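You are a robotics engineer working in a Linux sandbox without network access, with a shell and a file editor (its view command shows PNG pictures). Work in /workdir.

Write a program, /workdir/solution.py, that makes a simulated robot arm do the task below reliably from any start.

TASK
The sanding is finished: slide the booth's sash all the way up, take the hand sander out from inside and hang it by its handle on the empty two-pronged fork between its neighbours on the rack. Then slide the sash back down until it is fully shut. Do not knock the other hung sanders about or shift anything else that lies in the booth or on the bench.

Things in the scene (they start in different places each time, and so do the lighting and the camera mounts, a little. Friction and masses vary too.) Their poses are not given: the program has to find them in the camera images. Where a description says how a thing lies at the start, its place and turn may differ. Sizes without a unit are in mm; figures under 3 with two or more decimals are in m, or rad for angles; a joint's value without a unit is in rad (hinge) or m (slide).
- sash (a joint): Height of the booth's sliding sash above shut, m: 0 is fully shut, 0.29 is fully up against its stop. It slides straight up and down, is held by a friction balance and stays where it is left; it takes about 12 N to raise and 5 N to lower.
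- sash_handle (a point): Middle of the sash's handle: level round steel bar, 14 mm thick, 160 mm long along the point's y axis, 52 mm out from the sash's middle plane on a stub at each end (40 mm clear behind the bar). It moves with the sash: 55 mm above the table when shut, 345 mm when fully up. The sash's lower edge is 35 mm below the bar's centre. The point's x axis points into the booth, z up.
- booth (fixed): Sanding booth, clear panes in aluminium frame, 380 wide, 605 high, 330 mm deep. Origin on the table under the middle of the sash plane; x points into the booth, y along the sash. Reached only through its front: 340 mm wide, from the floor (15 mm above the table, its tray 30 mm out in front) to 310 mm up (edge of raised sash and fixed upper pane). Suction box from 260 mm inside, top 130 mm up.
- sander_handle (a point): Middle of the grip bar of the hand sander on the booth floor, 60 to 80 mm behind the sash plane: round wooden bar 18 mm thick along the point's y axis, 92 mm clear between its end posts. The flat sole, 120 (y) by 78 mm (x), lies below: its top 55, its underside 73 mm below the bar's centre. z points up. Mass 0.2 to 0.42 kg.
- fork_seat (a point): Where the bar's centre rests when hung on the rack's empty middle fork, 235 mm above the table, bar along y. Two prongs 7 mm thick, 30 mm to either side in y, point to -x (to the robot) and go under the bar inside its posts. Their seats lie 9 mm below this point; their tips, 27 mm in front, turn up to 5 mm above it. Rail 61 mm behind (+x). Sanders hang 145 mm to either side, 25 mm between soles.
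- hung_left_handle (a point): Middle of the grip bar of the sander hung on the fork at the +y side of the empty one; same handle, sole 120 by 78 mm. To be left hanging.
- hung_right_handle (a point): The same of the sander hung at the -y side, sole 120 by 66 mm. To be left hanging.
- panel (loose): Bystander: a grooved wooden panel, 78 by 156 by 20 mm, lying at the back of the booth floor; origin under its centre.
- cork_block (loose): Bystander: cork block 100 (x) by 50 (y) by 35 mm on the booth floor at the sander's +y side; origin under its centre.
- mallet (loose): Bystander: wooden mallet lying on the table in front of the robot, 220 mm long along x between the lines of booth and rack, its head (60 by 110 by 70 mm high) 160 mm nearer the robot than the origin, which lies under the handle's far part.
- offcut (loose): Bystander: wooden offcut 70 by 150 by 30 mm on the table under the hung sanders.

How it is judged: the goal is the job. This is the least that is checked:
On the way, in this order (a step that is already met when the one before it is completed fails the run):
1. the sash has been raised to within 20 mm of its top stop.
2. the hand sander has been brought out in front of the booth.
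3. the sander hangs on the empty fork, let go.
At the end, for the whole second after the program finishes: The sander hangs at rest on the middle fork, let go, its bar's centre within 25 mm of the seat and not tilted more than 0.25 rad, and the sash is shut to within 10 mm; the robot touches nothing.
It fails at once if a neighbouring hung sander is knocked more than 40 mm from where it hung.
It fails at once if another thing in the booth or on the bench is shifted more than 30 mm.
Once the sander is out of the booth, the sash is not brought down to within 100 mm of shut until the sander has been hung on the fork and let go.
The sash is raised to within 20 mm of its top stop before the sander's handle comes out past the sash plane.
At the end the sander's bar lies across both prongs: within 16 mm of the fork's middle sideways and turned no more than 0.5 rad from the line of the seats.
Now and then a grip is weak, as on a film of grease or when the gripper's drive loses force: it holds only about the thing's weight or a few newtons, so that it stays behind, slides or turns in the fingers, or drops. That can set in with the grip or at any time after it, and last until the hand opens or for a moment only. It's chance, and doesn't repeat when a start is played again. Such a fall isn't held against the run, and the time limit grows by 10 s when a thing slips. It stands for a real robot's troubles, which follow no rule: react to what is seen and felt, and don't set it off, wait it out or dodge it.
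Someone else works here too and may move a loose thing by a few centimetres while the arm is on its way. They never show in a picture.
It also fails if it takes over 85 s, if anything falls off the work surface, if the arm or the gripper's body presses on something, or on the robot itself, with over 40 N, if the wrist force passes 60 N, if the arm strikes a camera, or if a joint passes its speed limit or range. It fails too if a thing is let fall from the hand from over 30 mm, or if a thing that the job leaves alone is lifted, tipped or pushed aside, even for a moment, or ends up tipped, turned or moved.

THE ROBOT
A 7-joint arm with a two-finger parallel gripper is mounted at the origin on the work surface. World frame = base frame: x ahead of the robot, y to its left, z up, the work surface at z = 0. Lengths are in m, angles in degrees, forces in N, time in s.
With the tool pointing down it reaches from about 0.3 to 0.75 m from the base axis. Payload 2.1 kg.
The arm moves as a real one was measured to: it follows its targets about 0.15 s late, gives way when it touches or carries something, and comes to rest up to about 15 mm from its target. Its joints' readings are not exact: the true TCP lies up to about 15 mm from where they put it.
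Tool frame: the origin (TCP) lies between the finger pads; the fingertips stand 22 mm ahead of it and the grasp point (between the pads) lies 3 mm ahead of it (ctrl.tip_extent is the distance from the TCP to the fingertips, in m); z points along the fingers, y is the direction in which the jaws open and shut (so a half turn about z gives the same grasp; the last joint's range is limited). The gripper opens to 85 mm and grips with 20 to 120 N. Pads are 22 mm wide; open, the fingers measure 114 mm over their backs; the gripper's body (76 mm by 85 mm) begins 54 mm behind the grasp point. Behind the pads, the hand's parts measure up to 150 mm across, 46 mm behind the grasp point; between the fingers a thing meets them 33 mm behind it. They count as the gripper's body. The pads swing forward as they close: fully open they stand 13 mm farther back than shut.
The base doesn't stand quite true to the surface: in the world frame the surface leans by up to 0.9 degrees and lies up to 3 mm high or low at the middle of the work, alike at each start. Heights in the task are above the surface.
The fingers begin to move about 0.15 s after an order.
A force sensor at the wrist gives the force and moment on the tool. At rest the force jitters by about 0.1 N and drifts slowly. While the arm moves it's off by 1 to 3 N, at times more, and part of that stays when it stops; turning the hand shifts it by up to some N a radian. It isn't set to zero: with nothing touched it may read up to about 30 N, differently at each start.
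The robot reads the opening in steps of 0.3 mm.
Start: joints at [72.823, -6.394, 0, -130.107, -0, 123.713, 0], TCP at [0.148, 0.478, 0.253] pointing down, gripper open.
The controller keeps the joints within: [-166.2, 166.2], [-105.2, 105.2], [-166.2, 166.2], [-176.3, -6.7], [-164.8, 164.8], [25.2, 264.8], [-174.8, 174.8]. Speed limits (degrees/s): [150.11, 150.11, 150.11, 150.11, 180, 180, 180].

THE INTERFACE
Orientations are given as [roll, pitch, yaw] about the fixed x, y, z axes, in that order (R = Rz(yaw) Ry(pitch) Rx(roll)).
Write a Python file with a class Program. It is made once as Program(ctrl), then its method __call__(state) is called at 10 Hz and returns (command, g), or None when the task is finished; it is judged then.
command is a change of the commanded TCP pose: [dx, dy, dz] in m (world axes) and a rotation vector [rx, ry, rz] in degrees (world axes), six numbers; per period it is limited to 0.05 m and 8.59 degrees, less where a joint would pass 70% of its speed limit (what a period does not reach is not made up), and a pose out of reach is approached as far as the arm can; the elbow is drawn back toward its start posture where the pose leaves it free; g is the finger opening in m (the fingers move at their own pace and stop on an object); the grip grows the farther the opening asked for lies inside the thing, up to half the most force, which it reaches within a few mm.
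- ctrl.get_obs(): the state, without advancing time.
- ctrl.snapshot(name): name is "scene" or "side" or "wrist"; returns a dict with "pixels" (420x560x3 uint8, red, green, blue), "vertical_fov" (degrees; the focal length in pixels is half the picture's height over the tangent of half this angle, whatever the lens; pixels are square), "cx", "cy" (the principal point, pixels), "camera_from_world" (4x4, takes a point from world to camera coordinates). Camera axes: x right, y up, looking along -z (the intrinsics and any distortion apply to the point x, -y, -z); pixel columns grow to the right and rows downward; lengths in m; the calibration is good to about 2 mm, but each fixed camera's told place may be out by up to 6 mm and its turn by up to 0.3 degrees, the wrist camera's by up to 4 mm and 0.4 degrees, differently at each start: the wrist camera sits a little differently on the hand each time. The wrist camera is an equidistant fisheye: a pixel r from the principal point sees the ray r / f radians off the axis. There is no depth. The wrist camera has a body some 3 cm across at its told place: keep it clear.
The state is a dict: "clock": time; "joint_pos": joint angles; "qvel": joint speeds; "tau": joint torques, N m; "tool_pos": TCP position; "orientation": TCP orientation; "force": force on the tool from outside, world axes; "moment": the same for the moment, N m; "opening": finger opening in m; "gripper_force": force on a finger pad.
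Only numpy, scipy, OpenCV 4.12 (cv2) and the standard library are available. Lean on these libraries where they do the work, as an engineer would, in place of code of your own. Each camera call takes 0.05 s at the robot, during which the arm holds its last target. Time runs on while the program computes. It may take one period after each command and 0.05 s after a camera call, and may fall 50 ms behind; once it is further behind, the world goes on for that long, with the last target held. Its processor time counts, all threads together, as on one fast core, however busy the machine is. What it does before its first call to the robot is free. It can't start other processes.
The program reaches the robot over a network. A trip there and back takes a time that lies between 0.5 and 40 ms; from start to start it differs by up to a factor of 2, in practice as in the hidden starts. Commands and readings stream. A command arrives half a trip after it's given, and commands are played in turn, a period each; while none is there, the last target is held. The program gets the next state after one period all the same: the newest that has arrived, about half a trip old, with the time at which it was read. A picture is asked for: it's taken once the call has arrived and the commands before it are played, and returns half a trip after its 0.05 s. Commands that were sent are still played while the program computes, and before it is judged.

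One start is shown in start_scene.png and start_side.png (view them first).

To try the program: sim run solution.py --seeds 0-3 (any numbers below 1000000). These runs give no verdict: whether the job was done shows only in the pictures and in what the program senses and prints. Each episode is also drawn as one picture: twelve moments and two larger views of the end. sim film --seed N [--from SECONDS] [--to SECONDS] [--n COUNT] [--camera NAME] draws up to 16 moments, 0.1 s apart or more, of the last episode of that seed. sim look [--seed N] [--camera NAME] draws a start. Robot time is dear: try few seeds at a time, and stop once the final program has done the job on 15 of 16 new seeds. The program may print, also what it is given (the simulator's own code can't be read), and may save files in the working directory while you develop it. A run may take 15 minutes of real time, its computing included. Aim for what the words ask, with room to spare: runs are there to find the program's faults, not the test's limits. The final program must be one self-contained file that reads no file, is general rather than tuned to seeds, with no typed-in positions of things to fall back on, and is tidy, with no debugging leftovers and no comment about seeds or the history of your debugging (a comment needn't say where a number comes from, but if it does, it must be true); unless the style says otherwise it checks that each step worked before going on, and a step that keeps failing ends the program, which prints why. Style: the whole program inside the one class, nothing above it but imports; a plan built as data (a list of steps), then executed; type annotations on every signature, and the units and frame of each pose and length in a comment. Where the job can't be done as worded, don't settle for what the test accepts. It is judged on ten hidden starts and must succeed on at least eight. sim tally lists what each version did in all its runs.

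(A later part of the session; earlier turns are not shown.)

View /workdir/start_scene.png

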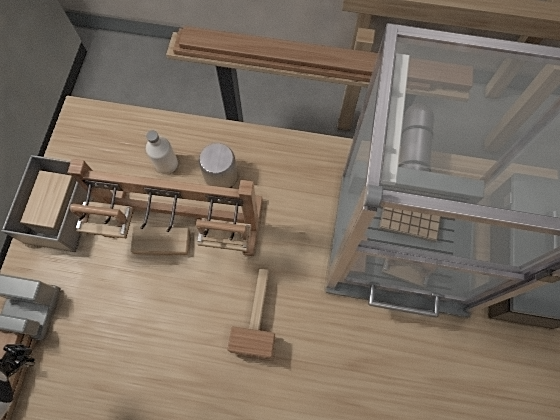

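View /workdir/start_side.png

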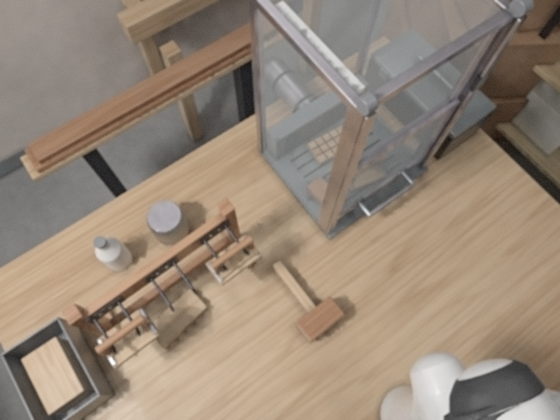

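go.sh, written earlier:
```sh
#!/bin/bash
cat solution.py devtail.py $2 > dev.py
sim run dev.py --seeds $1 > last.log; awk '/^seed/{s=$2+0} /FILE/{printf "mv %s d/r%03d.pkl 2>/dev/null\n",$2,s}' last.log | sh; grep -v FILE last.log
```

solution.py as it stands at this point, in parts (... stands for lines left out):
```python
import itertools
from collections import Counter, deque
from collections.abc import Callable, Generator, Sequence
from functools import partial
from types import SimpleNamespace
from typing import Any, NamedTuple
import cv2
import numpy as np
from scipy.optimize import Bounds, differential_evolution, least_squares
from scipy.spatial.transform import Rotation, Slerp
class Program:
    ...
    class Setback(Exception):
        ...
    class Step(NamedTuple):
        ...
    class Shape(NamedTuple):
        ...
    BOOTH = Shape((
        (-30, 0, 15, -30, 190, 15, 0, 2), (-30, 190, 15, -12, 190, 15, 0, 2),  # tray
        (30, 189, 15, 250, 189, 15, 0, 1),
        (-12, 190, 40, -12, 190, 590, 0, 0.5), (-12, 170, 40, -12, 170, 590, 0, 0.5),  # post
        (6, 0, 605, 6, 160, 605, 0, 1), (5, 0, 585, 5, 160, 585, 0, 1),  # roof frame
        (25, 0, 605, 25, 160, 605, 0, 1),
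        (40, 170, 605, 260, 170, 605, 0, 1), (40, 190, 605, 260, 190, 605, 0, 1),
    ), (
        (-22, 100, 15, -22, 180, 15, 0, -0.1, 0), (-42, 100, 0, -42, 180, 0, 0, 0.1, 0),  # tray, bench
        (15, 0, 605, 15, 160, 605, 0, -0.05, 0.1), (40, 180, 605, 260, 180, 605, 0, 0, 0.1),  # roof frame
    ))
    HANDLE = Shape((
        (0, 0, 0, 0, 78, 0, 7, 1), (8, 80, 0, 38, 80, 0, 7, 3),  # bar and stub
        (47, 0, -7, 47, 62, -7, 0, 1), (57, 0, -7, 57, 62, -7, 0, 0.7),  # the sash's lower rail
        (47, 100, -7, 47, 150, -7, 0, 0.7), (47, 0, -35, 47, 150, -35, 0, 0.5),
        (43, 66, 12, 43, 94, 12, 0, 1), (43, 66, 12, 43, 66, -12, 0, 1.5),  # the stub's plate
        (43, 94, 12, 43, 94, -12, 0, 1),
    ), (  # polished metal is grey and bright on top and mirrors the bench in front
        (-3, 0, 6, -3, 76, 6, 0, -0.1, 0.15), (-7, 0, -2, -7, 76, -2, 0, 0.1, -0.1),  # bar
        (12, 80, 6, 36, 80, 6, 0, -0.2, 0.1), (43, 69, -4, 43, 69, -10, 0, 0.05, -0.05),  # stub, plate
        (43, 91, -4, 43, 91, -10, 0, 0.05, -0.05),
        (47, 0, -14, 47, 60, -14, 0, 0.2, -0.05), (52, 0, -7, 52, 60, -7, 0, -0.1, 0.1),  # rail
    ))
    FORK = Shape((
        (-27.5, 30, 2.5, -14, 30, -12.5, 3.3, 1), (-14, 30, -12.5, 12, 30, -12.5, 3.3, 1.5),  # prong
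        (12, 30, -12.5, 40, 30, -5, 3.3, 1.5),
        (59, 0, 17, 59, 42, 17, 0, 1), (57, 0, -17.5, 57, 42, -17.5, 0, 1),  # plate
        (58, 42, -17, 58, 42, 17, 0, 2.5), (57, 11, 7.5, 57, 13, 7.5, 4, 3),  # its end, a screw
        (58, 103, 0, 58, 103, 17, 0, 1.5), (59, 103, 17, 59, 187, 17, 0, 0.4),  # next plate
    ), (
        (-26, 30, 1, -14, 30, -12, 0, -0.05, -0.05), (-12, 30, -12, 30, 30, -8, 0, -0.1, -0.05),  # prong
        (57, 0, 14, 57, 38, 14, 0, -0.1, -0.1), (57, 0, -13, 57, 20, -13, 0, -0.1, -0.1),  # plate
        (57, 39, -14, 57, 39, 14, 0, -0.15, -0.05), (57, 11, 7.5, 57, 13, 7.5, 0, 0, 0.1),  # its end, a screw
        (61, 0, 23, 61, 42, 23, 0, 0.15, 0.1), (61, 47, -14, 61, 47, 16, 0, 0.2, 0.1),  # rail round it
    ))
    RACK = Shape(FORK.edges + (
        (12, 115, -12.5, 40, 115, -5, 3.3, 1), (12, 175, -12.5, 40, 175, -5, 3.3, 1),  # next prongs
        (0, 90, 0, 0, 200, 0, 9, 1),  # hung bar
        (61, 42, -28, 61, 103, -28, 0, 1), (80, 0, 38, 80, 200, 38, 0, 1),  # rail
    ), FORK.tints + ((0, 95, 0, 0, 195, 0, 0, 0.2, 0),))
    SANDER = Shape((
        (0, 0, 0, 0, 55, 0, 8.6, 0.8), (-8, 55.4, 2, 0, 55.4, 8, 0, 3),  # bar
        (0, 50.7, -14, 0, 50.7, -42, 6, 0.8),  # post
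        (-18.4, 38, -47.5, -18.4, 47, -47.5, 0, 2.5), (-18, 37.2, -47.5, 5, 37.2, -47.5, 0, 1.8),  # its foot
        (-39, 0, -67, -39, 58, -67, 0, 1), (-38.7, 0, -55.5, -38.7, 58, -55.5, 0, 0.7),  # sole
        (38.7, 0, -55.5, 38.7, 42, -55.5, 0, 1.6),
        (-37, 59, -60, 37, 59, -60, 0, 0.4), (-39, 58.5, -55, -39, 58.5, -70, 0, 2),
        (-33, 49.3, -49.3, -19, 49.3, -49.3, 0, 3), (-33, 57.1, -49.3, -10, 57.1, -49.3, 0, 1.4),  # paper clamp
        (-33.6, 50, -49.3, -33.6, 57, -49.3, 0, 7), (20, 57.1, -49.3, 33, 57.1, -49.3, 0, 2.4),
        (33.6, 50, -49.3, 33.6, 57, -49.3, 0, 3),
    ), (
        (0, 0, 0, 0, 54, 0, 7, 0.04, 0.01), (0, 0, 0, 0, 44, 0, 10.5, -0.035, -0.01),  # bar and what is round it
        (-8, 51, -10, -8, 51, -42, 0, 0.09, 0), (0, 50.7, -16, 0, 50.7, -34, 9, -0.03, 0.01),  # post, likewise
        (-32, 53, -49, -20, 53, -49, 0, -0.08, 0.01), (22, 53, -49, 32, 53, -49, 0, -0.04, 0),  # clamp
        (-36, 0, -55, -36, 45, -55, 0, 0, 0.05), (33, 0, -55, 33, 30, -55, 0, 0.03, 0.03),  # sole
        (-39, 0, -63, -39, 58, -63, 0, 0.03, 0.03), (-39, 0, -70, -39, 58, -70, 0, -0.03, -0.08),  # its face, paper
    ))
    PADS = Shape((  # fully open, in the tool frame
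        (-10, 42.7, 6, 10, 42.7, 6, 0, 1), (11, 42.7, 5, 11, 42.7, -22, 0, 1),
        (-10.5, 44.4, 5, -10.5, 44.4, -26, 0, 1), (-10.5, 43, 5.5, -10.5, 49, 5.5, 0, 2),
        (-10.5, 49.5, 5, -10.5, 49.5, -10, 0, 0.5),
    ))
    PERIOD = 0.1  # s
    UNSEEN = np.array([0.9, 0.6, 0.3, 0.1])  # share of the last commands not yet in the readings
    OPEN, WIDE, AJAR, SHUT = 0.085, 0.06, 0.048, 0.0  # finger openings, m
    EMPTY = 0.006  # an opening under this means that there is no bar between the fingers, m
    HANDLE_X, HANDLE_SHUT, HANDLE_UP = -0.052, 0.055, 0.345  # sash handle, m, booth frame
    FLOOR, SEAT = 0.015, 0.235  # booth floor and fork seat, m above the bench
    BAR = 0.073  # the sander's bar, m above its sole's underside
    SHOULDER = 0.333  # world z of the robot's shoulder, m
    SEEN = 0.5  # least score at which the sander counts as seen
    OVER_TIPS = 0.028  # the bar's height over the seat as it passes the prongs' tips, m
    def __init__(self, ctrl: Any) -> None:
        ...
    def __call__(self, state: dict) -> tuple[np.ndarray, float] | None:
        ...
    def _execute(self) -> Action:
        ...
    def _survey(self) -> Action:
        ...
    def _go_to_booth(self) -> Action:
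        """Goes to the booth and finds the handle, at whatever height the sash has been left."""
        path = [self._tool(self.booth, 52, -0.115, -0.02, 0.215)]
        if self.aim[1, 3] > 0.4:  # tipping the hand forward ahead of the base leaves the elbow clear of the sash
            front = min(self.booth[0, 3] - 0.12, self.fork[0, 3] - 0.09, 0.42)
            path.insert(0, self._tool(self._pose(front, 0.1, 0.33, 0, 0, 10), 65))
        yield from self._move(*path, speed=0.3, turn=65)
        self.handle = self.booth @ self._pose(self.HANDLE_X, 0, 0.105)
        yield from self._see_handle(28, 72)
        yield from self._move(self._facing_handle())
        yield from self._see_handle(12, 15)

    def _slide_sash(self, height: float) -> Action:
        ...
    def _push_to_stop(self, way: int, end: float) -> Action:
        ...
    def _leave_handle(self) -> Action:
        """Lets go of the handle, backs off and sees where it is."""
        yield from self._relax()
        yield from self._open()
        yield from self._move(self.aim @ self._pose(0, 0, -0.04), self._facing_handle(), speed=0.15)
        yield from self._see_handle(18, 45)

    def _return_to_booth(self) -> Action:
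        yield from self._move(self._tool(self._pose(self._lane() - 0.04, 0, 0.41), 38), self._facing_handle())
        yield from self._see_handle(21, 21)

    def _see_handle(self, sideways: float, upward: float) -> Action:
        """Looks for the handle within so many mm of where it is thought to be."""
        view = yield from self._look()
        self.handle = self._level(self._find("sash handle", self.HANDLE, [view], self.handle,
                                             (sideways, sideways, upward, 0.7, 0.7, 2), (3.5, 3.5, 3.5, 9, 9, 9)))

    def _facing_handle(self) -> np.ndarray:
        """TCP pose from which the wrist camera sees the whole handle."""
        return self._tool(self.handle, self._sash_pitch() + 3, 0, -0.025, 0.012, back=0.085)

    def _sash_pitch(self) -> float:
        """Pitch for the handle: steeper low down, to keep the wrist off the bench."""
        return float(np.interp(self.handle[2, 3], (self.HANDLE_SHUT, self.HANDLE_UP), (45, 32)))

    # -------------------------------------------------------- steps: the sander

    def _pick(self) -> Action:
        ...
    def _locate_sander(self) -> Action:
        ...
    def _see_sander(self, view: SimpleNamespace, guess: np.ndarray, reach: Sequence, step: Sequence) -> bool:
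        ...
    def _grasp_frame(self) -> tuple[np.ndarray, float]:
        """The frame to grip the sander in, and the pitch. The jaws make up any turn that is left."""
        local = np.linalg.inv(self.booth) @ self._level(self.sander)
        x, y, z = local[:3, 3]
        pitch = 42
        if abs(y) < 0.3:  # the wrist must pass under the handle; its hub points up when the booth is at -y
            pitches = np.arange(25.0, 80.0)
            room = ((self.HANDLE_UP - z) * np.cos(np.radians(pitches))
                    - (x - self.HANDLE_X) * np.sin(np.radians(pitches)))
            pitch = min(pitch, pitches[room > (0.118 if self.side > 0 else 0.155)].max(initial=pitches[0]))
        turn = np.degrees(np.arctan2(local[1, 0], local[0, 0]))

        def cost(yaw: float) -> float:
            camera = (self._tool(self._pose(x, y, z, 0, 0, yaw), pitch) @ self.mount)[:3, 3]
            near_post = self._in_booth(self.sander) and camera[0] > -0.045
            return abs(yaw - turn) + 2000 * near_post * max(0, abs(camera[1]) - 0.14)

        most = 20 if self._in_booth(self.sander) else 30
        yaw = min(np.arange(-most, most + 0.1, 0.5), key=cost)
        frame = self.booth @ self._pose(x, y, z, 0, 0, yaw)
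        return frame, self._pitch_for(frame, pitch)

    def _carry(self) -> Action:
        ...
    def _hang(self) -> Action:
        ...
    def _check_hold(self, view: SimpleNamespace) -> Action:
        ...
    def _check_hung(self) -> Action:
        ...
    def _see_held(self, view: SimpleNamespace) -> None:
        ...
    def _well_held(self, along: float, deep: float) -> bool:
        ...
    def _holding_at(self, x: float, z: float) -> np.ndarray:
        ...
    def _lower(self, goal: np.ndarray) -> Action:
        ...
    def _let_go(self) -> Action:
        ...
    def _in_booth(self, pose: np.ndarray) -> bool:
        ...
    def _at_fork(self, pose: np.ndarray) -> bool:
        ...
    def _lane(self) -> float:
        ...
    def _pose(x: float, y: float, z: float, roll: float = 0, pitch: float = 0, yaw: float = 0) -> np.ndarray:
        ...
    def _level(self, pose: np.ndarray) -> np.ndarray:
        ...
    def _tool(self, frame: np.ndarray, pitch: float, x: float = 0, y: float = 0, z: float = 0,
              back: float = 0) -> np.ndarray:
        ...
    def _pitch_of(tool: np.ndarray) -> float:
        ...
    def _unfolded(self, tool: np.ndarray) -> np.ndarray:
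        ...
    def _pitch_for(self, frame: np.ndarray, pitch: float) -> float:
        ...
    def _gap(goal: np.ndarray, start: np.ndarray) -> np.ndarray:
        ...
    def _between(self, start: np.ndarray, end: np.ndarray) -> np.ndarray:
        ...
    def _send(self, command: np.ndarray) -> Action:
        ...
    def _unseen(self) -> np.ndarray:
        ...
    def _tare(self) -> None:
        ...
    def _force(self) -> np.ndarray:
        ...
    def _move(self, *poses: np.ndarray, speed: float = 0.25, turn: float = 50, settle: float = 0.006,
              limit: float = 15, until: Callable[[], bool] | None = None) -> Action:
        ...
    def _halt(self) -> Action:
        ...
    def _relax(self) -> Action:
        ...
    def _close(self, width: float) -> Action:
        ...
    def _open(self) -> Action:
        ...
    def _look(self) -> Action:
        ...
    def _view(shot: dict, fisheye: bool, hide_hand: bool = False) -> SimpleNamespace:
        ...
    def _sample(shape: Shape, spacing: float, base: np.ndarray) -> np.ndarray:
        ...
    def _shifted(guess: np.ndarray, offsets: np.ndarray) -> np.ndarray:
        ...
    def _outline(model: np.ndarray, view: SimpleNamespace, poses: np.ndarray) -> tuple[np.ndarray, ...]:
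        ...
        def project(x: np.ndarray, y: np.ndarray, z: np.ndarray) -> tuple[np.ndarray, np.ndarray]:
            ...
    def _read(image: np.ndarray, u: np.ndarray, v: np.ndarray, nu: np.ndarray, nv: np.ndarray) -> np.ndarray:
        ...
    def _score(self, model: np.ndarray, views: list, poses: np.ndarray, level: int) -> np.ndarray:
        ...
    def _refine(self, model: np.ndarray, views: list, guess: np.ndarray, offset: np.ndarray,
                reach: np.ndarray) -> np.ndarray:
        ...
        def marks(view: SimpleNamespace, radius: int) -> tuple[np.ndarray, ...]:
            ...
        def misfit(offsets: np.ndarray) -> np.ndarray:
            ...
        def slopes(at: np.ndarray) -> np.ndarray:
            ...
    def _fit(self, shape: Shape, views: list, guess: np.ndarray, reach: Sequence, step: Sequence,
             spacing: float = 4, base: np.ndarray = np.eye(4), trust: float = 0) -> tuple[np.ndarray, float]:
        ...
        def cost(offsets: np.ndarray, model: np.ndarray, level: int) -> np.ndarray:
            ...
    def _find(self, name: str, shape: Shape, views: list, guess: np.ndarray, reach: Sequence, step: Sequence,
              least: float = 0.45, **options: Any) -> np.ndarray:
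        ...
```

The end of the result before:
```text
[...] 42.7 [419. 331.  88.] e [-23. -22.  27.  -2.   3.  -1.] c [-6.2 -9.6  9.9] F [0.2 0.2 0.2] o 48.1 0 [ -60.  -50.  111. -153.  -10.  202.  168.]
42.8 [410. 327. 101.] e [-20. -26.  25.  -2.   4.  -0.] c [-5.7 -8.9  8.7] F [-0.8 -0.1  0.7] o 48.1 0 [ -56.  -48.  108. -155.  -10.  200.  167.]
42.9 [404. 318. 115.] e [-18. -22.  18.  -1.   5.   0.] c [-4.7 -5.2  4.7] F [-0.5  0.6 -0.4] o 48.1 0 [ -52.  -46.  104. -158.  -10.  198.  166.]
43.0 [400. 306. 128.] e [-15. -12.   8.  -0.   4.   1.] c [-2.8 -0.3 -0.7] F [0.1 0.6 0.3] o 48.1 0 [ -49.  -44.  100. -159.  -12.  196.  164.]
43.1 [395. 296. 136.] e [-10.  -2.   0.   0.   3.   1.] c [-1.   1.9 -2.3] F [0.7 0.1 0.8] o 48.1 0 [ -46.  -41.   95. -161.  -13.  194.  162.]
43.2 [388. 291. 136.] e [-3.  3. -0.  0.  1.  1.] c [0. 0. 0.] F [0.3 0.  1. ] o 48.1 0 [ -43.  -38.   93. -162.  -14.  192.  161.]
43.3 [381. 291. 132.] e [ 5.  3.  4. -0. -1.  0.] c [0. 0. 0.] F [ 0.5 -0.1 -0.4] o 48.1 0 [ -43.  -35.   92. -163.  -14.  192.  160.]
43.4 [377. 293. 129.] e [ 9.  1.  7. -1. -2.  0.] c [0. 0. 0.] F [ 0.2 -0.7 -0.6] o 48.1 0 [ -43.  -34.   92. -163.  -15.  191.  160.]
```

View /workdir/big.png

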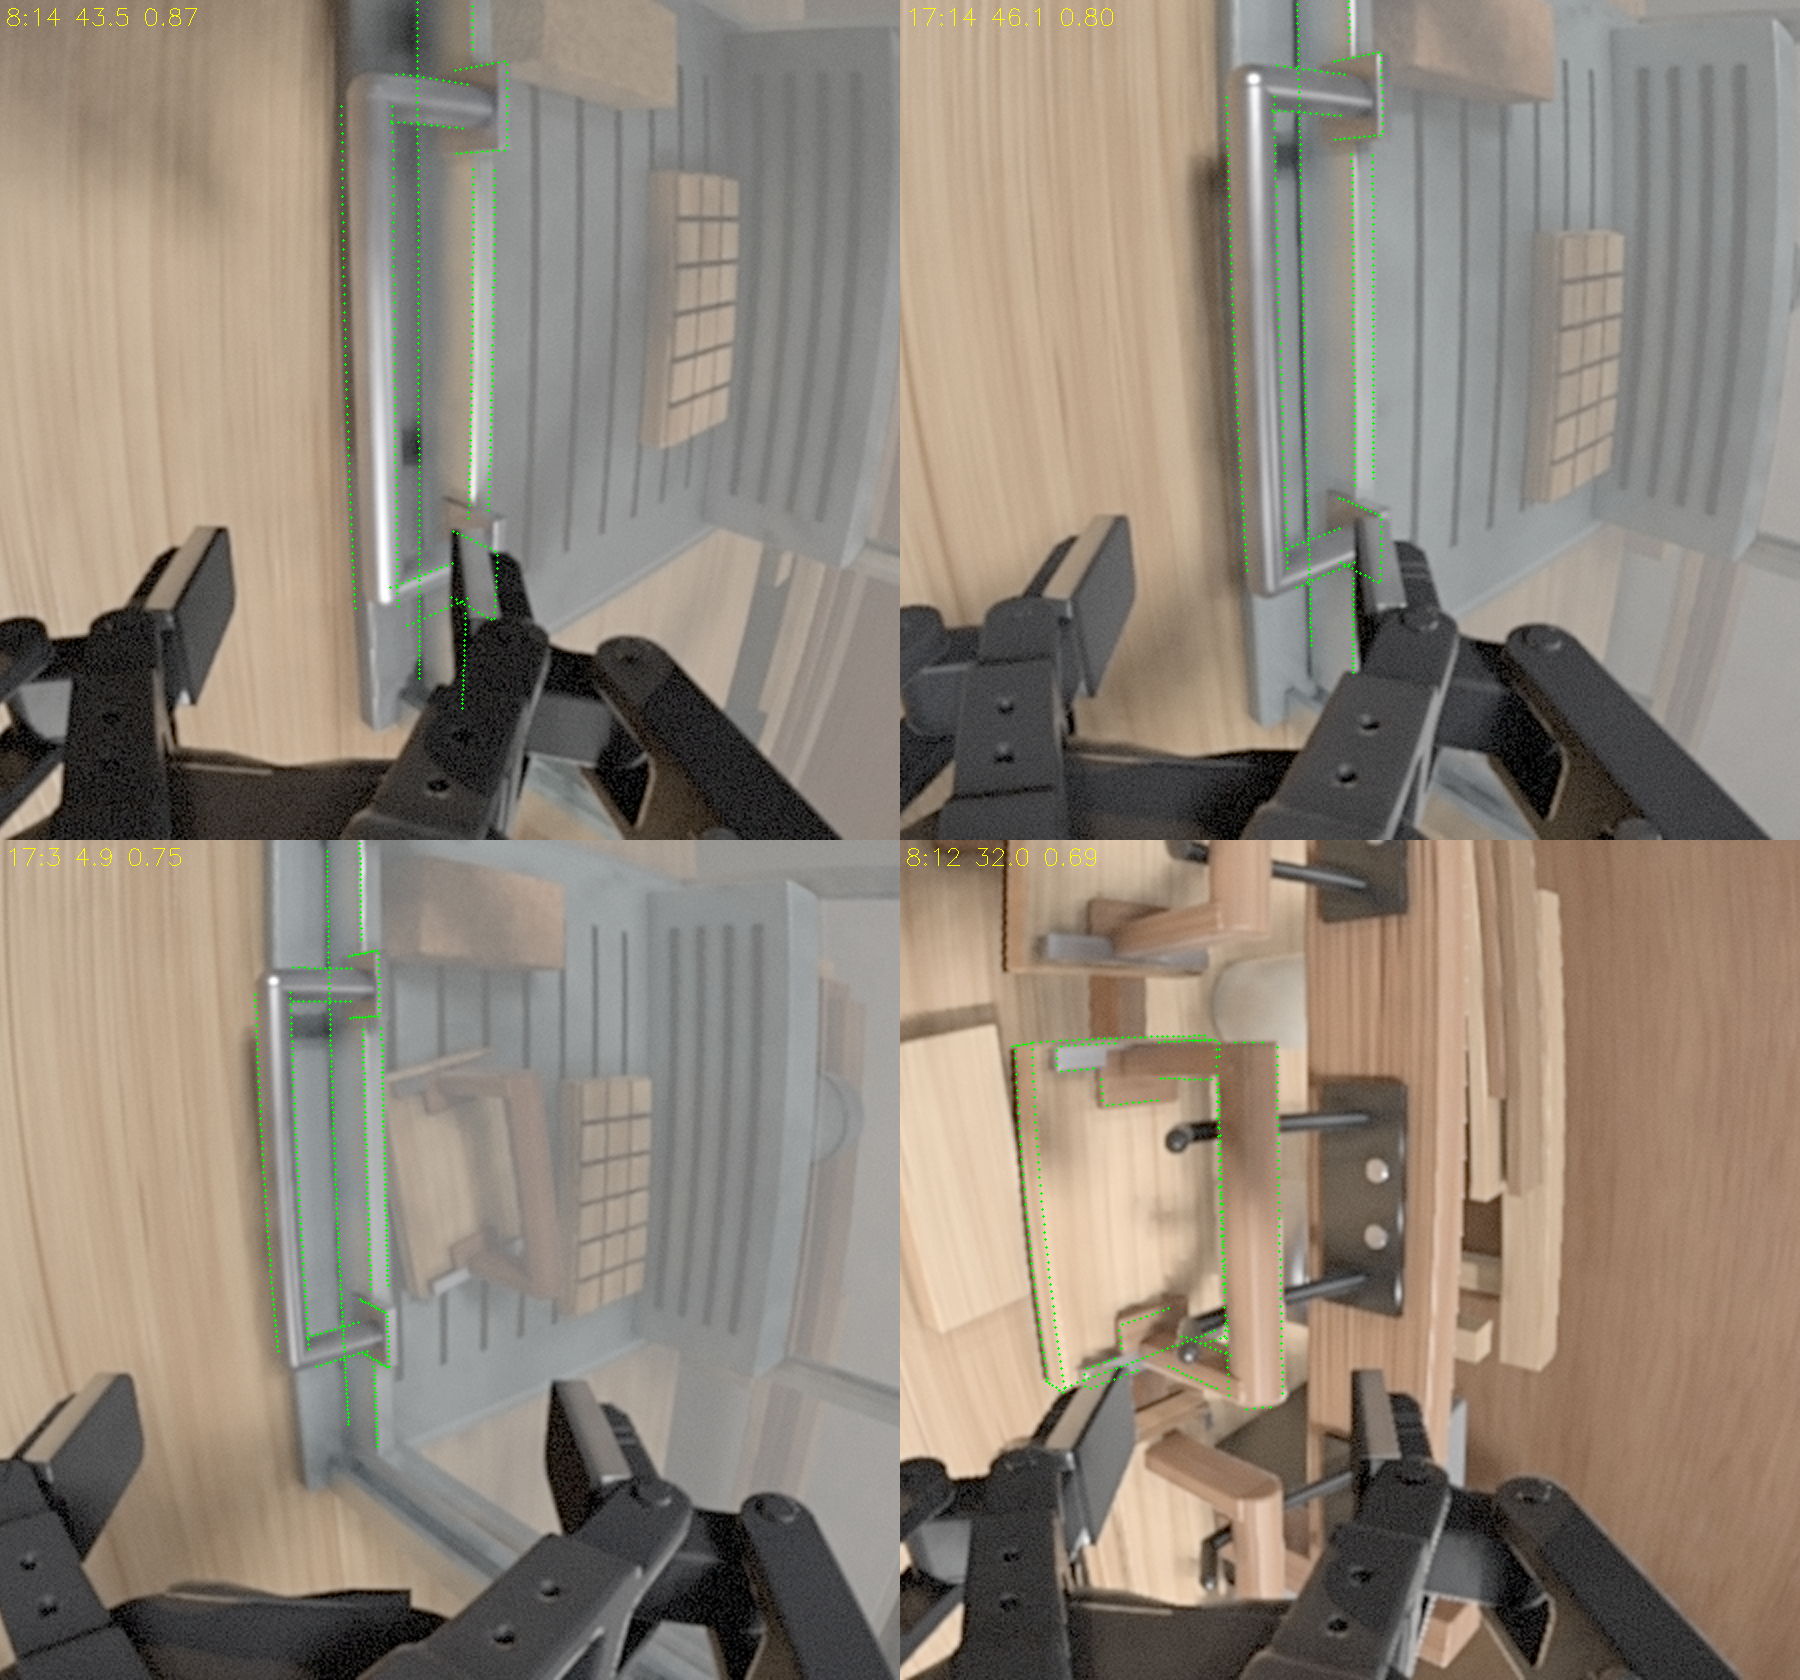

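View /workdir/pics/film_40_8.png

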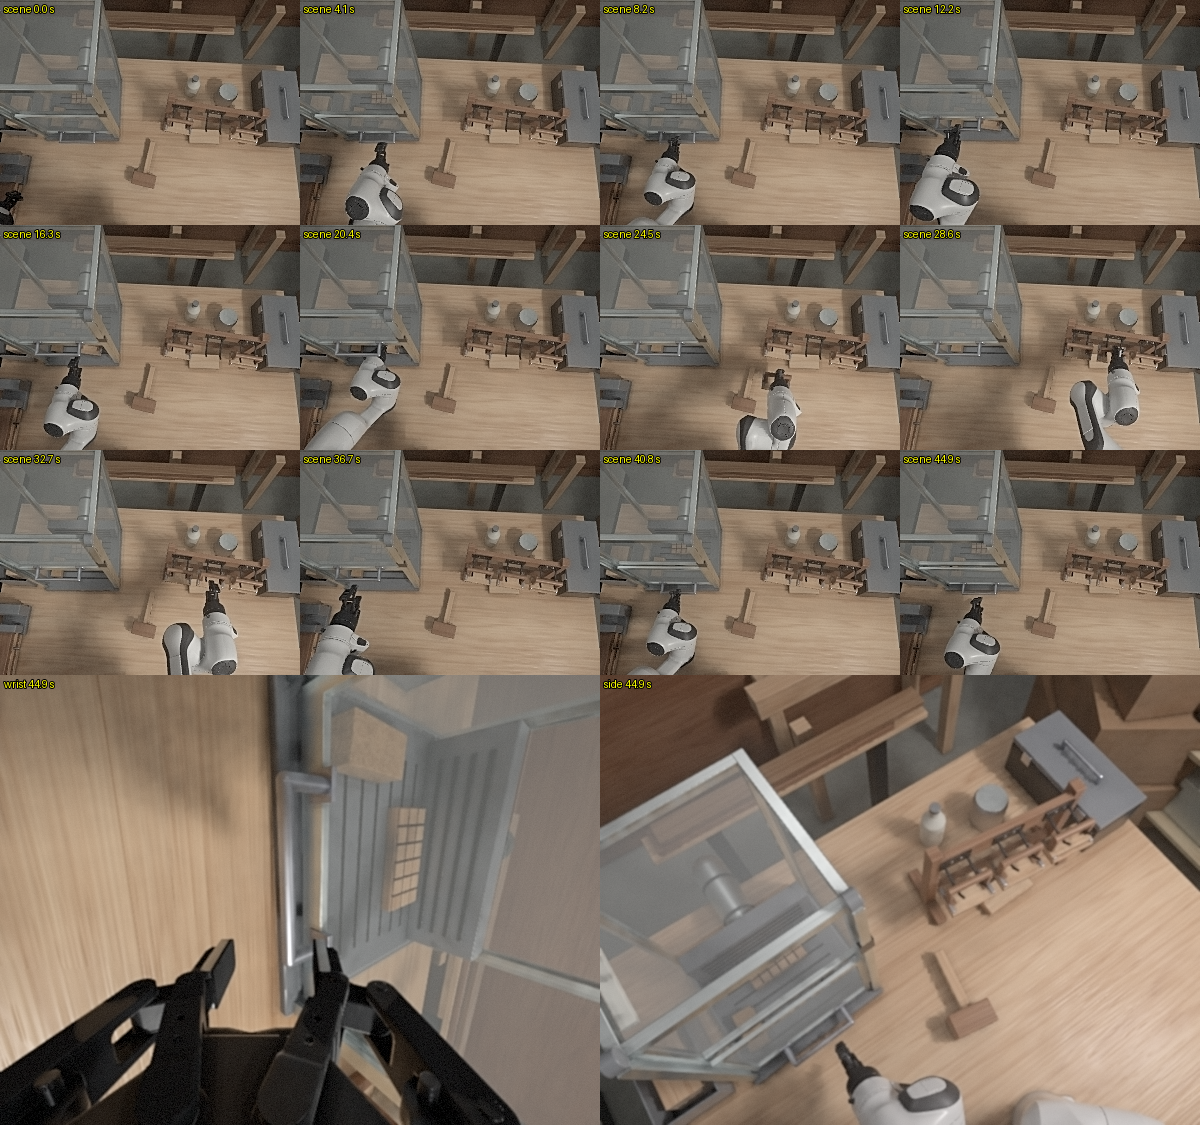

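```bash
cd /workdir && export OMP_NUM_THREADS=1; mkdir -p d/v7; cp d/r022.pkl d/r008.pkl d/r017.pkl d/r007.pkl d/v7/; python3 - <<'E'
s=open('solution.py').read()
def rep(a,b,n=1):
    global s
    assert s.count(a)==n,(a,s.count(a))
    s=s.replace(a,b)
def cut(a,b,new):
    global s
    i=s.index(a);j=s.index(b,i);s=s[:i]+new+s[j:]
rep('''        yield from self._move(self._facing_handle())
        yield from self._see_handle(12, 15)
''','''        yield from self._face_handle()
        yield from self._see_handle(12, 15)
''')
rep('''        yield from self._move(self.aim @ self._pose(0, 0, -0.04), self._facing_handle(), speed=0.15)
        yield from self._see_handle(18, 45)
''','''        yield from self._move(self.aim @ self._pose(0, 0, -0.05), speed=0.15, settle=0.03)
        yield from self._face_handle()
        yield from self._see_handle(14, 45)
''')
rep("yield from self._move(self._tool(self._pose(self._lane() - 0.04, 0, 0.41), 38), self._facing_handle())","yield from self._face_handle(self._tool(self._pose(self._lane() - 0.04, 0, 0.41), 38))")
cut("    def _facing_handle","    def _sash_pitch",'''    def _face_handle(self, *by_way_of: np.ndarray) -> Action:
        """Goes to where the wrist camera sees the whole handle between the open fingers."""
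        self.grip = self.OPEN
        yield from self._move(*by_way_of, self._tool(self.handle, self._sash_pitch() + 3, 0, -0.03, 0.015, back=0.085))

''')
rep("local = np.linalg.inv(self.booth) @ self._level(self.sander)","local = np.linalg.inv(self.booth) @ self.sander")
rep("        turn = np.degrees(np.arctan2(local[1, 0], local[0, 0]))\n","        turn, lean = np.degrees([np.arctan2(-local[0, 1], local[1, 1]), np.arcsin(local[2, 1])])\n")
rep("frame = self.booth @ self._pose(x, y, z, 0, 0, yaw)","frame = self.booth @ self._pose(x, y, z, lean, 0, yaw)")
open('solution.py','w').write(s)
E
./go.sh 4,5,6,9,10,11 | grep -v -e PADS -e BOOTH -e RACK -e survey -e 'go to the'
```

```text
seed 4: ran (47.0 s, 2.58 s of it while the program computed)
  peaks (forces smoothed over 0.04 s; joint_speed as a share of its limit): {'wrist_N': 27.24, 'joint_speed': 0.72}
  printed:
    5.3   HANDLE [467.3 267.7  97.5  -0.   -0.1  -2.5] d [ 8.7 -3.3 -7.8 -0.  -0.1  1.4] 0.9
    6.3   HANDLE [464.8 268.9  95.1  -0.    0.   -2.2] d [-2.5  1.  -2.4 -0.   0.   0.3] 0.91
    6.3 == raise the sash [ -35.  -36.   76. -165.  -21.  188.  162.]
    14.4   HANDLE [467.  265.5 351.3   0.   -0.   -2.4] d [ 2.3 -3.3 -0.9  0.  -0.  -0.1] 0.9
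    14.4 == pick up the sander [   8.  -51.   32. -159.  -22.  156.  148.]
    16.2   SANDER [590.6 237.8  89.8   0.    0.5   4.7] d [ 12.7 -22.6   1.6   0.    0.5   7.1] 0.83
    17.8   SANDER [590.6 237.1  87.3  -0.1   0.9   4.3] d [-0.1 -0.7 -2.6 -0.1  0.9 -0.4] 0.77
    20.9   SANDER [591.6 238.9 108.8   0.3   0.2   4.1] d [-0.2  0.2 -0.9 -0.4  0.1  0.1] 0.85
    20.9 == carry it to the rack [ -94.  -55.  115. -138.  -20.  215.  161.]
    26.4 == hang it [  37.  -42.  -88. -159.  -26.  188.   54.]
    27.1   FORK [ 553.7 -286.9  234.5   -0.6    0.2    1. ] d [-0.2 -3.7  0.  -0.6  0.2  1.7] 1.34
    27.1   SANDER [ 441.3 -280.2  229.2    0.3   -0.3   -0.8] d [-0.   0.1  0.  -0.3  0.7  0.1] 0.67
    28.9   SANDER [ 488.3 -289.   258.6   -0.     0.9    0.8] d [ 0.2  0.3  0.7 -0.6  0.6  0.3] 0.67
    33.9   SANDER [ 547.4 -290.3  240.3   -1.1   -4.2    0.7] d [-6.4 -3.3  5.7 -1.1 -4.2 -0.3] 0.62
    33.9 == return to the booth [  38.  -37.  -75. -148.   13.  177.   28.]
    38.0   HANDLE [467.5 265.3 350.7  -0.   -0.4  -2.4] d [ 0.5 -0.2 -0.6 -0.  -0.4 -0. ] 0.92
    38.0 == shut the sash [  -6.  -59.   45. -159.   11.  157.  124.]
    45.6   HANDLE [464.3 270.   56.6   0.    0.2  -2.2] d [-3.4  4.5 -2.7  0.   0.2  0.2] 0.71
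    Done: the sander hangs on the fork and the sash is shut.
seed 5: ran (48.19 s, 2.13 s of it while the program computed)
  peaks (forces smoothed over 0.04 s; joint_speed as a share of its limit): {'wrist_N': 25.27, 'joint_speed': 0.73}
  printed:
    4.7   HANDLE [ 423.6 -249.1  124.4   -0.2   -0.4   -1.3] d [ 4.2 -5.9 20.7 -0.2 -0.4  0.5] 0.97
    5.6   HANDLE [ 423.3 -247.5  124.2   -0.2   -0.3   -1.1] d [-0.3  1.6 -0.2 -0.2 -0.3  0.2] 0.97
    5.6 == raise the sash [  18.  -53.  -82. -166.  -77.  164.  -84.]
    13.8   HANDLE [ 428.5 -251.7  342.6   -0.1   -0.7   -1.2] d [ 5.3 -4.1 -4.6 -0.1 -0.7 -0.1] 0.88
    13.8 == pick up the sander [  -3.  -71.  -43. -167.  -21.  153. -114.]
    15.9   SANDER [ 546.4 -289.4   92.    -0.5   -0.2    9.4] d [  6.6 -35.2   5.4  -0.5  -0.2  10.7] 0.9
    17.7   SANDER [ 544.8 -292.8   88.6   -0.7    0.1    9.5] d [-2.1 -3.1 -3.4 -0.7  0.1  0.1] 0.89
    21.1   SANDER [ 547.5 -294.4  108.4   -1.2   -0.6    8.4] d [ 0.5 -0.3  1.3  0.1  0.1 -0.3] 0.81
    21.1 == carry it to the rack [  71.  -67. -114. -140.  -10.  196. -164.]
    27.6 == hang it [ -31.  -62.   92. -157.   16.  174.  -23.]
    28.2   FORK [523.8 285.5 238.7  -0.2   0.3  -9.6] d [ 0.   3.4  4.3 -0.2  0.3  0. ] 1.06
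    28.2   SANDER [411.6 301.4 218.9  -0.2  -0.3 -10.2] d [ 0.2 -0.4  0.  -0.6  0.2 -0.2] 0.84
    30.0   SANDER [459.8 296.8 264.9  -0.5   1.   -9.1] d [-0.3 -0.  -0.4  0.4  0.1 -0.2] 0.79
    35.2   SANDER [525.1 287.  242.6   0.2   0.4  -8. ] d [1.  1.7 3.9 0.2 0.4 1.5] 0.67
    35.2 == return to the booth [ -32.  -35.   73. -145.  -21.  164.  -14.]
    38.9   HANDLE [ 429.2 -251.8  342.    -0.3   -0.9   -1.4] d [ 0.6 -0.1 -0.7 -0.3 -0.9 -0.2] 0.92
    38.9 == shut the sash [   4.  -72.  -49. -164.  -35.  152. -104.]
    46.8   HANDLE [ 426.8 -245.7   57.1   -0.2   -0.4   -0.8] d [-2.5  6.   4.  -0.2 -0.4  0.6] 0.81
    Done: the sander hangs on the fork and the sash is shut.
seed 6: ran (45.49 s, 2.47 s of it while the program computed)
  peaks (forces smoothed over 0.04 s; joint_speed as a share of its limit): {'wrist_N': 28.33, 'joint_speed': 0.73}
  printed:
    5.2   HANDLE [509.  207.4  67.4  -0.1  -0.1   0.2] d [  0.6  -5.  -38.3  -0.1  -0.1   1.2] 0.92
    6.2   HANDLE [506.  210.   64.3   0.    0.2   0.3] d [-3.   2.5 -3.1  0.   0.2  0.1] 0.84
    6.2 == raise the sash [ -60.  -31.   87. -166.  -17.  202.  145.]
    14.6   HANDLE [509.3 206.  349.6  -0.1   0.1   0.6] d [ 3.3 -4.  -1.5 -0.1  0.1  0.4] 0.92
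    14.6 == pick up the sander [   2.  -49.   25. -162.  -16.  166.  130.]
    16.7   SANDER [616.6 213.1  89.1   0.2   0.3  11.5] d [-4.7  5.9  0.4  0.2  0.3 10.8] 0.87
    18.1   SANDER [615.8 210.8  88.9   0.1   1.2  11.1] d [-1.2 -2.1 -0.2  0.1  1.2 -0.3] 0.83
    21.3   SANDER [617.2 214.2 111.3   1.1  -1.   12.6] d [-0.4  0.1 -1.3  0.5 -1.2 -0.1] 0.8
    21.3 == carry it to the rack [-109.  -48.  120. -133.  -33.  219.  154.]
    25.8 == hang it [  14.  -44.  -73. -168.  -38.  179.   63.]
    25.9   FORK [ 485.6 -254.8  235.1   -0.4    0.1    2.2] d [-6.4 -3.7 -0.5 -0.4  0.1  0.5] 0.95
    25.9   SANDER [ 379.8 -248.9  241.5   -1.8   -0.7    0.5] d [-1.  -0.1 -2.1  0.   0.3 -0.1] 0.63
    27.6   SANDER [ 423.5 -256.1  259.9    0.9    0.5    3.1] d [ 0.2 -0.1  1.5 -0.5 -0.  -0.3] 0.63
    32.9   SANDER [ 487.2 -258.4  235.3   -0.9    0.1    2.2] d [ 1.4 -3.6  0.1 -0.9  0.1  0. ] 0.57
    32.9 == return to the booth [  15.  -40.  -58. -158.   11.  169.   31.]
    36.6   HANDLE [509.5 205.9 349.6  -0.   -0.1   0.5] d [ 0.2 -0.1 -0.1 -0.  -0.1 -0.1] 0.92
    36.6 == shut the sash [  -9.  -52.   39. -161.   20.  167.  104.]
    44.1   HANDLE [505.5 210.1  55.5   0.1   0.3   0.4] d [-4.   4.2 -2.1  0.1  0.3 -0.1] 0.86
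    Done: the sander hangs on the fork and the sash is shut.
seed 9: ran (46.09 s, 2.43 s of it while the program computed)
  peaks (forces smoothed over 0.04 s; joint_speed as a share of its limit): {'wrist_N': 25.95, 'joint_speed': 0.72}
  printed:
    5.5   HANDLE [ 525.2 -265.4   85.7   -0.2   -0.1    3.7] d [  3.4 -11.1 -17.6  -0.2  -0.1   1.3] 1.07
    7.0   HANDLE [ 526.2 -263.5   85.9   -0.2    0.     4. ] d [ 1.1  1.9  0.2 -0.2  0.   0.3] 0.99
    7.0 == raise the sash [  55.  -33.  -94. -158.   -3.  190. -139.]
    15.1   HANDLE [ 527.  -267.8  344.4   -0.3   -0.5    4.1] d [ 0.5 -4.3 -3.1 -0.3 -0.5  0. ] 0.89
    15.1 == pick up the sander [   7.  -43.  -39. -153.   19.  163. -145.]
    16.8   SANDER [ 646.7 -313.7   92.8   -0.8   -0.4   10.9] d [  4.2 -54.2   6.5  -0.8  -0.4   6.8] 0.89
    18.3   SANDER [ 647.2 -313.4   89.4   -1.5   -0.1   10.4] d [ 0.5  0.2 -3.3 -1.5 -0.1 -0.5] 0.87
    21.5   SANDER [ 651.9 -315.1  109.8    1.2    1.5   10.2] d [ 0.3  0.7  1.5  1.6  8.6 -0.6] 0.79
    21.5 == carry it to the rack [  91.  -68. -115. -122.    8.  202. -171.]
    26.6 == hang it [  69.   17.   -7. -146.   81.  235. -112.]
    26.8   FORK [552.7 262.5 241.2   0.1   0.1   1.1] d [ 3.7  1.2  6.8  0.1  0.1 -0.1] 0.97
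    26.8   SANDER [437.2 252.1 213.9   0.4  -0.1   0.7] d [-0.2  0.4  1.7 -0.4  9.  -0.4] 0.72
    28.2   SANDER [485.6 259.2 270.6   0.1   0.2   1.2] d [-0.2  0.8 -0.9  0.1  9.6 -0.4] 0.74
    33.4   SANDER [555.1 263.4 245.3  -1.   -0.5  -1.8] d [ 2.4  0.9  4.1 -1.  -0.5 -2.9] 0.71
    33.4 == return to the booth [  66.    5.  -11. -131.  101.  218. -153.]
    37.4   HANDLE [ 524.7 -267.7  345.5   -0.4   -0.4    3.6] d [-2.3  0.2  1.1 -0.4 -0.4 -0.4] 0.89
    37.4 == shut the sash [ -17.  -31.  -15. -148.   54.  153. -169.]
    44.7   HANDLE [ 527.2 -263.8   54.9   -0.2   -0.3    3.9] d [ 2.8  3.8 -5.4 -0.2 -0.3  0.3] 0.92
    Done: the sander hangs on the fork and the sash is shut.
seed 10: ran (44.83 s, 1.76 s of it while the program computed)
  peaks (forces smoothed over 0.04 s; joint_speed as a share of its limit): {'wrist_N': 28.1, 'joint_speed': 0.73}
  printed:
    5.3   HANDLE [430.3 281.8 126.9  -0.1   0.   -1.9] d [ 0.1 -5.2 22.1 -0.1  0.   1. ] 0.87
    6.3   HANDLE [428.2 282.1 124.9   0.   -0.   -1.6] d [-2.1  0.2 -2.   0.  -0.   0.3] 0.94
    6.3 == raise the sash [ -15.  -40.   63. -169.  -18.  180.  161.]
    14.1   HANDLE [431.2 278.5 351.6   0.1  -0.2  -1.5] d [ 3.1 -3.5 -1.7  0.1 -0.2  0.1] 1.02
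    14.1 == pick up the sander [  15.  -55.   31. -160.  -23.  150.  151.]
    15.8   SANDER [552.7 242.7  89.5   1.    0.7   5.2] d [ 10.4 -32.6   1.8   1.    0.7   6.7] 0.72
    17.3   SANDER [549.2 241.7  89.8   0.1  -0.8   4.4] d [-3.6 -0.7  0.2  0.1 -0.8 -0.8] 0.69
    20.4   SANDER [550.5 245.9 111.3   0.7  -0.9   4.5] d [-1.8 -0.4  0.5  0.4  0.4  0.2] 0.79
    20.4 == carry it to the rack [ -87.  -53.  112. -145.  -18.  216.  160.]
    25.4 == hang it [  15.  -39.  -68. -172.  -21.  190.   57.]
    25.4   FORK [ 503.8 -250.8  234.4   -0.6   -0.2   -3.2] d [ 1.4 -4.3  0.  -0.6 -0.2  1.5] 0.97
    25.4   SANDER [ 391.7 -233.6  231.2   -0.2    0.2   -4.5] d [ 0.1 -0.2  1.3  0.   0.5  0. ] 0.7
    26.8   SANDER [ 438.4 -246.6  259.3    0.3   -0.1   -3.1] d [ 0.2 -0.2  0.1 -0.1  0.1  0.2] 0.75
    31.5   SANDER [ 500.6 -256.4  238.7    4.4   -2.2   -0.8] d [-2.9 -5.8  4.3  4.4 -2.2  2.4] 0.58
    31.5 == return to the booth [  20.  -39.  -60. -161.    4.  181.   41.]
    35.4   HANDLE [430.8 278.3 350.9  -0.1  -0.5  -1.8] d [-0.4 -0.2 -0.7 -0.1 -0.5 -0.3] 1.01
    35.4 == shut the sash [  -0.  -64.   46. -160.   11.  152.  126.]
    43.4   HANDLE [427.8 282.9  55.8  -0.1  -0.3  -1.4] d [-3.2  4.5 -2.8 -0.1 -0.3  0.4] 0.85
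    Done: the sander hangs on the fork and the sash is shut.
seed 11: ran (44.9 s, 1.75 s of it while the program computed)
  peaks (forces smoothed over 0.04 s; joint_speed as a share of its limit): {'wrist_N': 28.17, 'joint_speed': 0.72}
  printed:
    4.8   HANDLE [528.4 209.6 102.8   0.   -0.3  -3.2] d [ 6.3 -1.3 -2.6  0.  -0.3  1.2] 0.93
    5.9   HANDLE [525.8 211.3 100.    0.1  -0.   -3. ] d [-2.7  1.6 -2.9  0.1 -0.   0.2] 0.94
    5.9 == raise the sash [ -54.  -34.   79. -163.  -24.  195.  153.]
    14.2   HANDLE [527.7 208.  350.2   0.1  -0.4  -2.8] d [ 2.  -3.3 -0.6  0.1 -0.4  0.1] 1.0
    14.2 == pick up the sander [  -4.  -46.   30. -159.  -18.  166.  136.]
    15.9   SANDER [641.3 183.2  90.   -0.3   0.2  -8.5] d [  2.7 -19.    1.5  -0.3   0.2  -5.7] 0.9
    17.2   SANDER [643.5 182.2  87.8   0.4   0.6  -7.5] d [ 2.3 -0.7 -2.2  0.4  0.6  1.1] 0.85
    20.4   SANDER [647.8 183.8 106.8   1.3   2.5  -6.8] d [ 1.3  0.6  2.9 -2.7 -0.1  0.1] 0.84
    20.4 == carry it to the rack [-104.  -51.  118. -131.  -20.  204.  162.]
    25.1 == hang it [ -66.   10.   13. -143.  -81.  221.  125.]
    25.1   FORK [ 581.9 -247.3  232.5   -0.3   -0.1    3.5] d [-10.    1.5  -2.1  -0.3  -0.1   1.6] 1.17
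    25.1   SANDER [ 476.8 -247.5  230.8    0.1   -4.5    2.1] d [-0.8  0.2 -5.2  3.8  0.7 -0. ] 0.76
    27.3   SANDER [ 516.4 -253.1  258.9   -0.     0.3    3.3] d [ 0.1  0.  -0.8  0.2  0.6  0.1] 0.79
    32.1   SANDER [ 580.5 -247.6  233.2   -0.    -0.9    3.8] d [-1.4 -0.2  0.7 -0.  -0.9  0.3] 0.76
    32.1 == return to the booth [ -46.   10.   -5. -121. -107.  220.  160.]
    36.1   HANDLE [529.8 206.6 349.5   0.2  -1.1  -3. ] d [ 2.1 -1.2 -0.7  0.2 -1.1 -0.1] 0.99
    36.1 == shut the sash [  17.  -38.    6. -154.  -54.  158.  160.]
    43.5   HANDLE [525.  212.   55.4   0.1  -0.5  -3. ] d [-5.   5.1 -2.5  0.1 -0.5 -0. ] 0.89
    Done: the sander hangs on the fork and the sash is shut.
seed 4 drawn, picture: /workdir/pics/film_46_4.png
seed 5 drawn, picture: /workdir/pics/film_46_5.png
seed 6 drawn, picture: /workdir/pics/film_46_6.png
seed 9 drawn, picture: /workdir/pics/film_46_9.png
seed 10 drawn, picture: /workdir/pics/film_46_10.png
seed 11 drawn, picture: /workdir/pics/film_46_11.png
6 run
```

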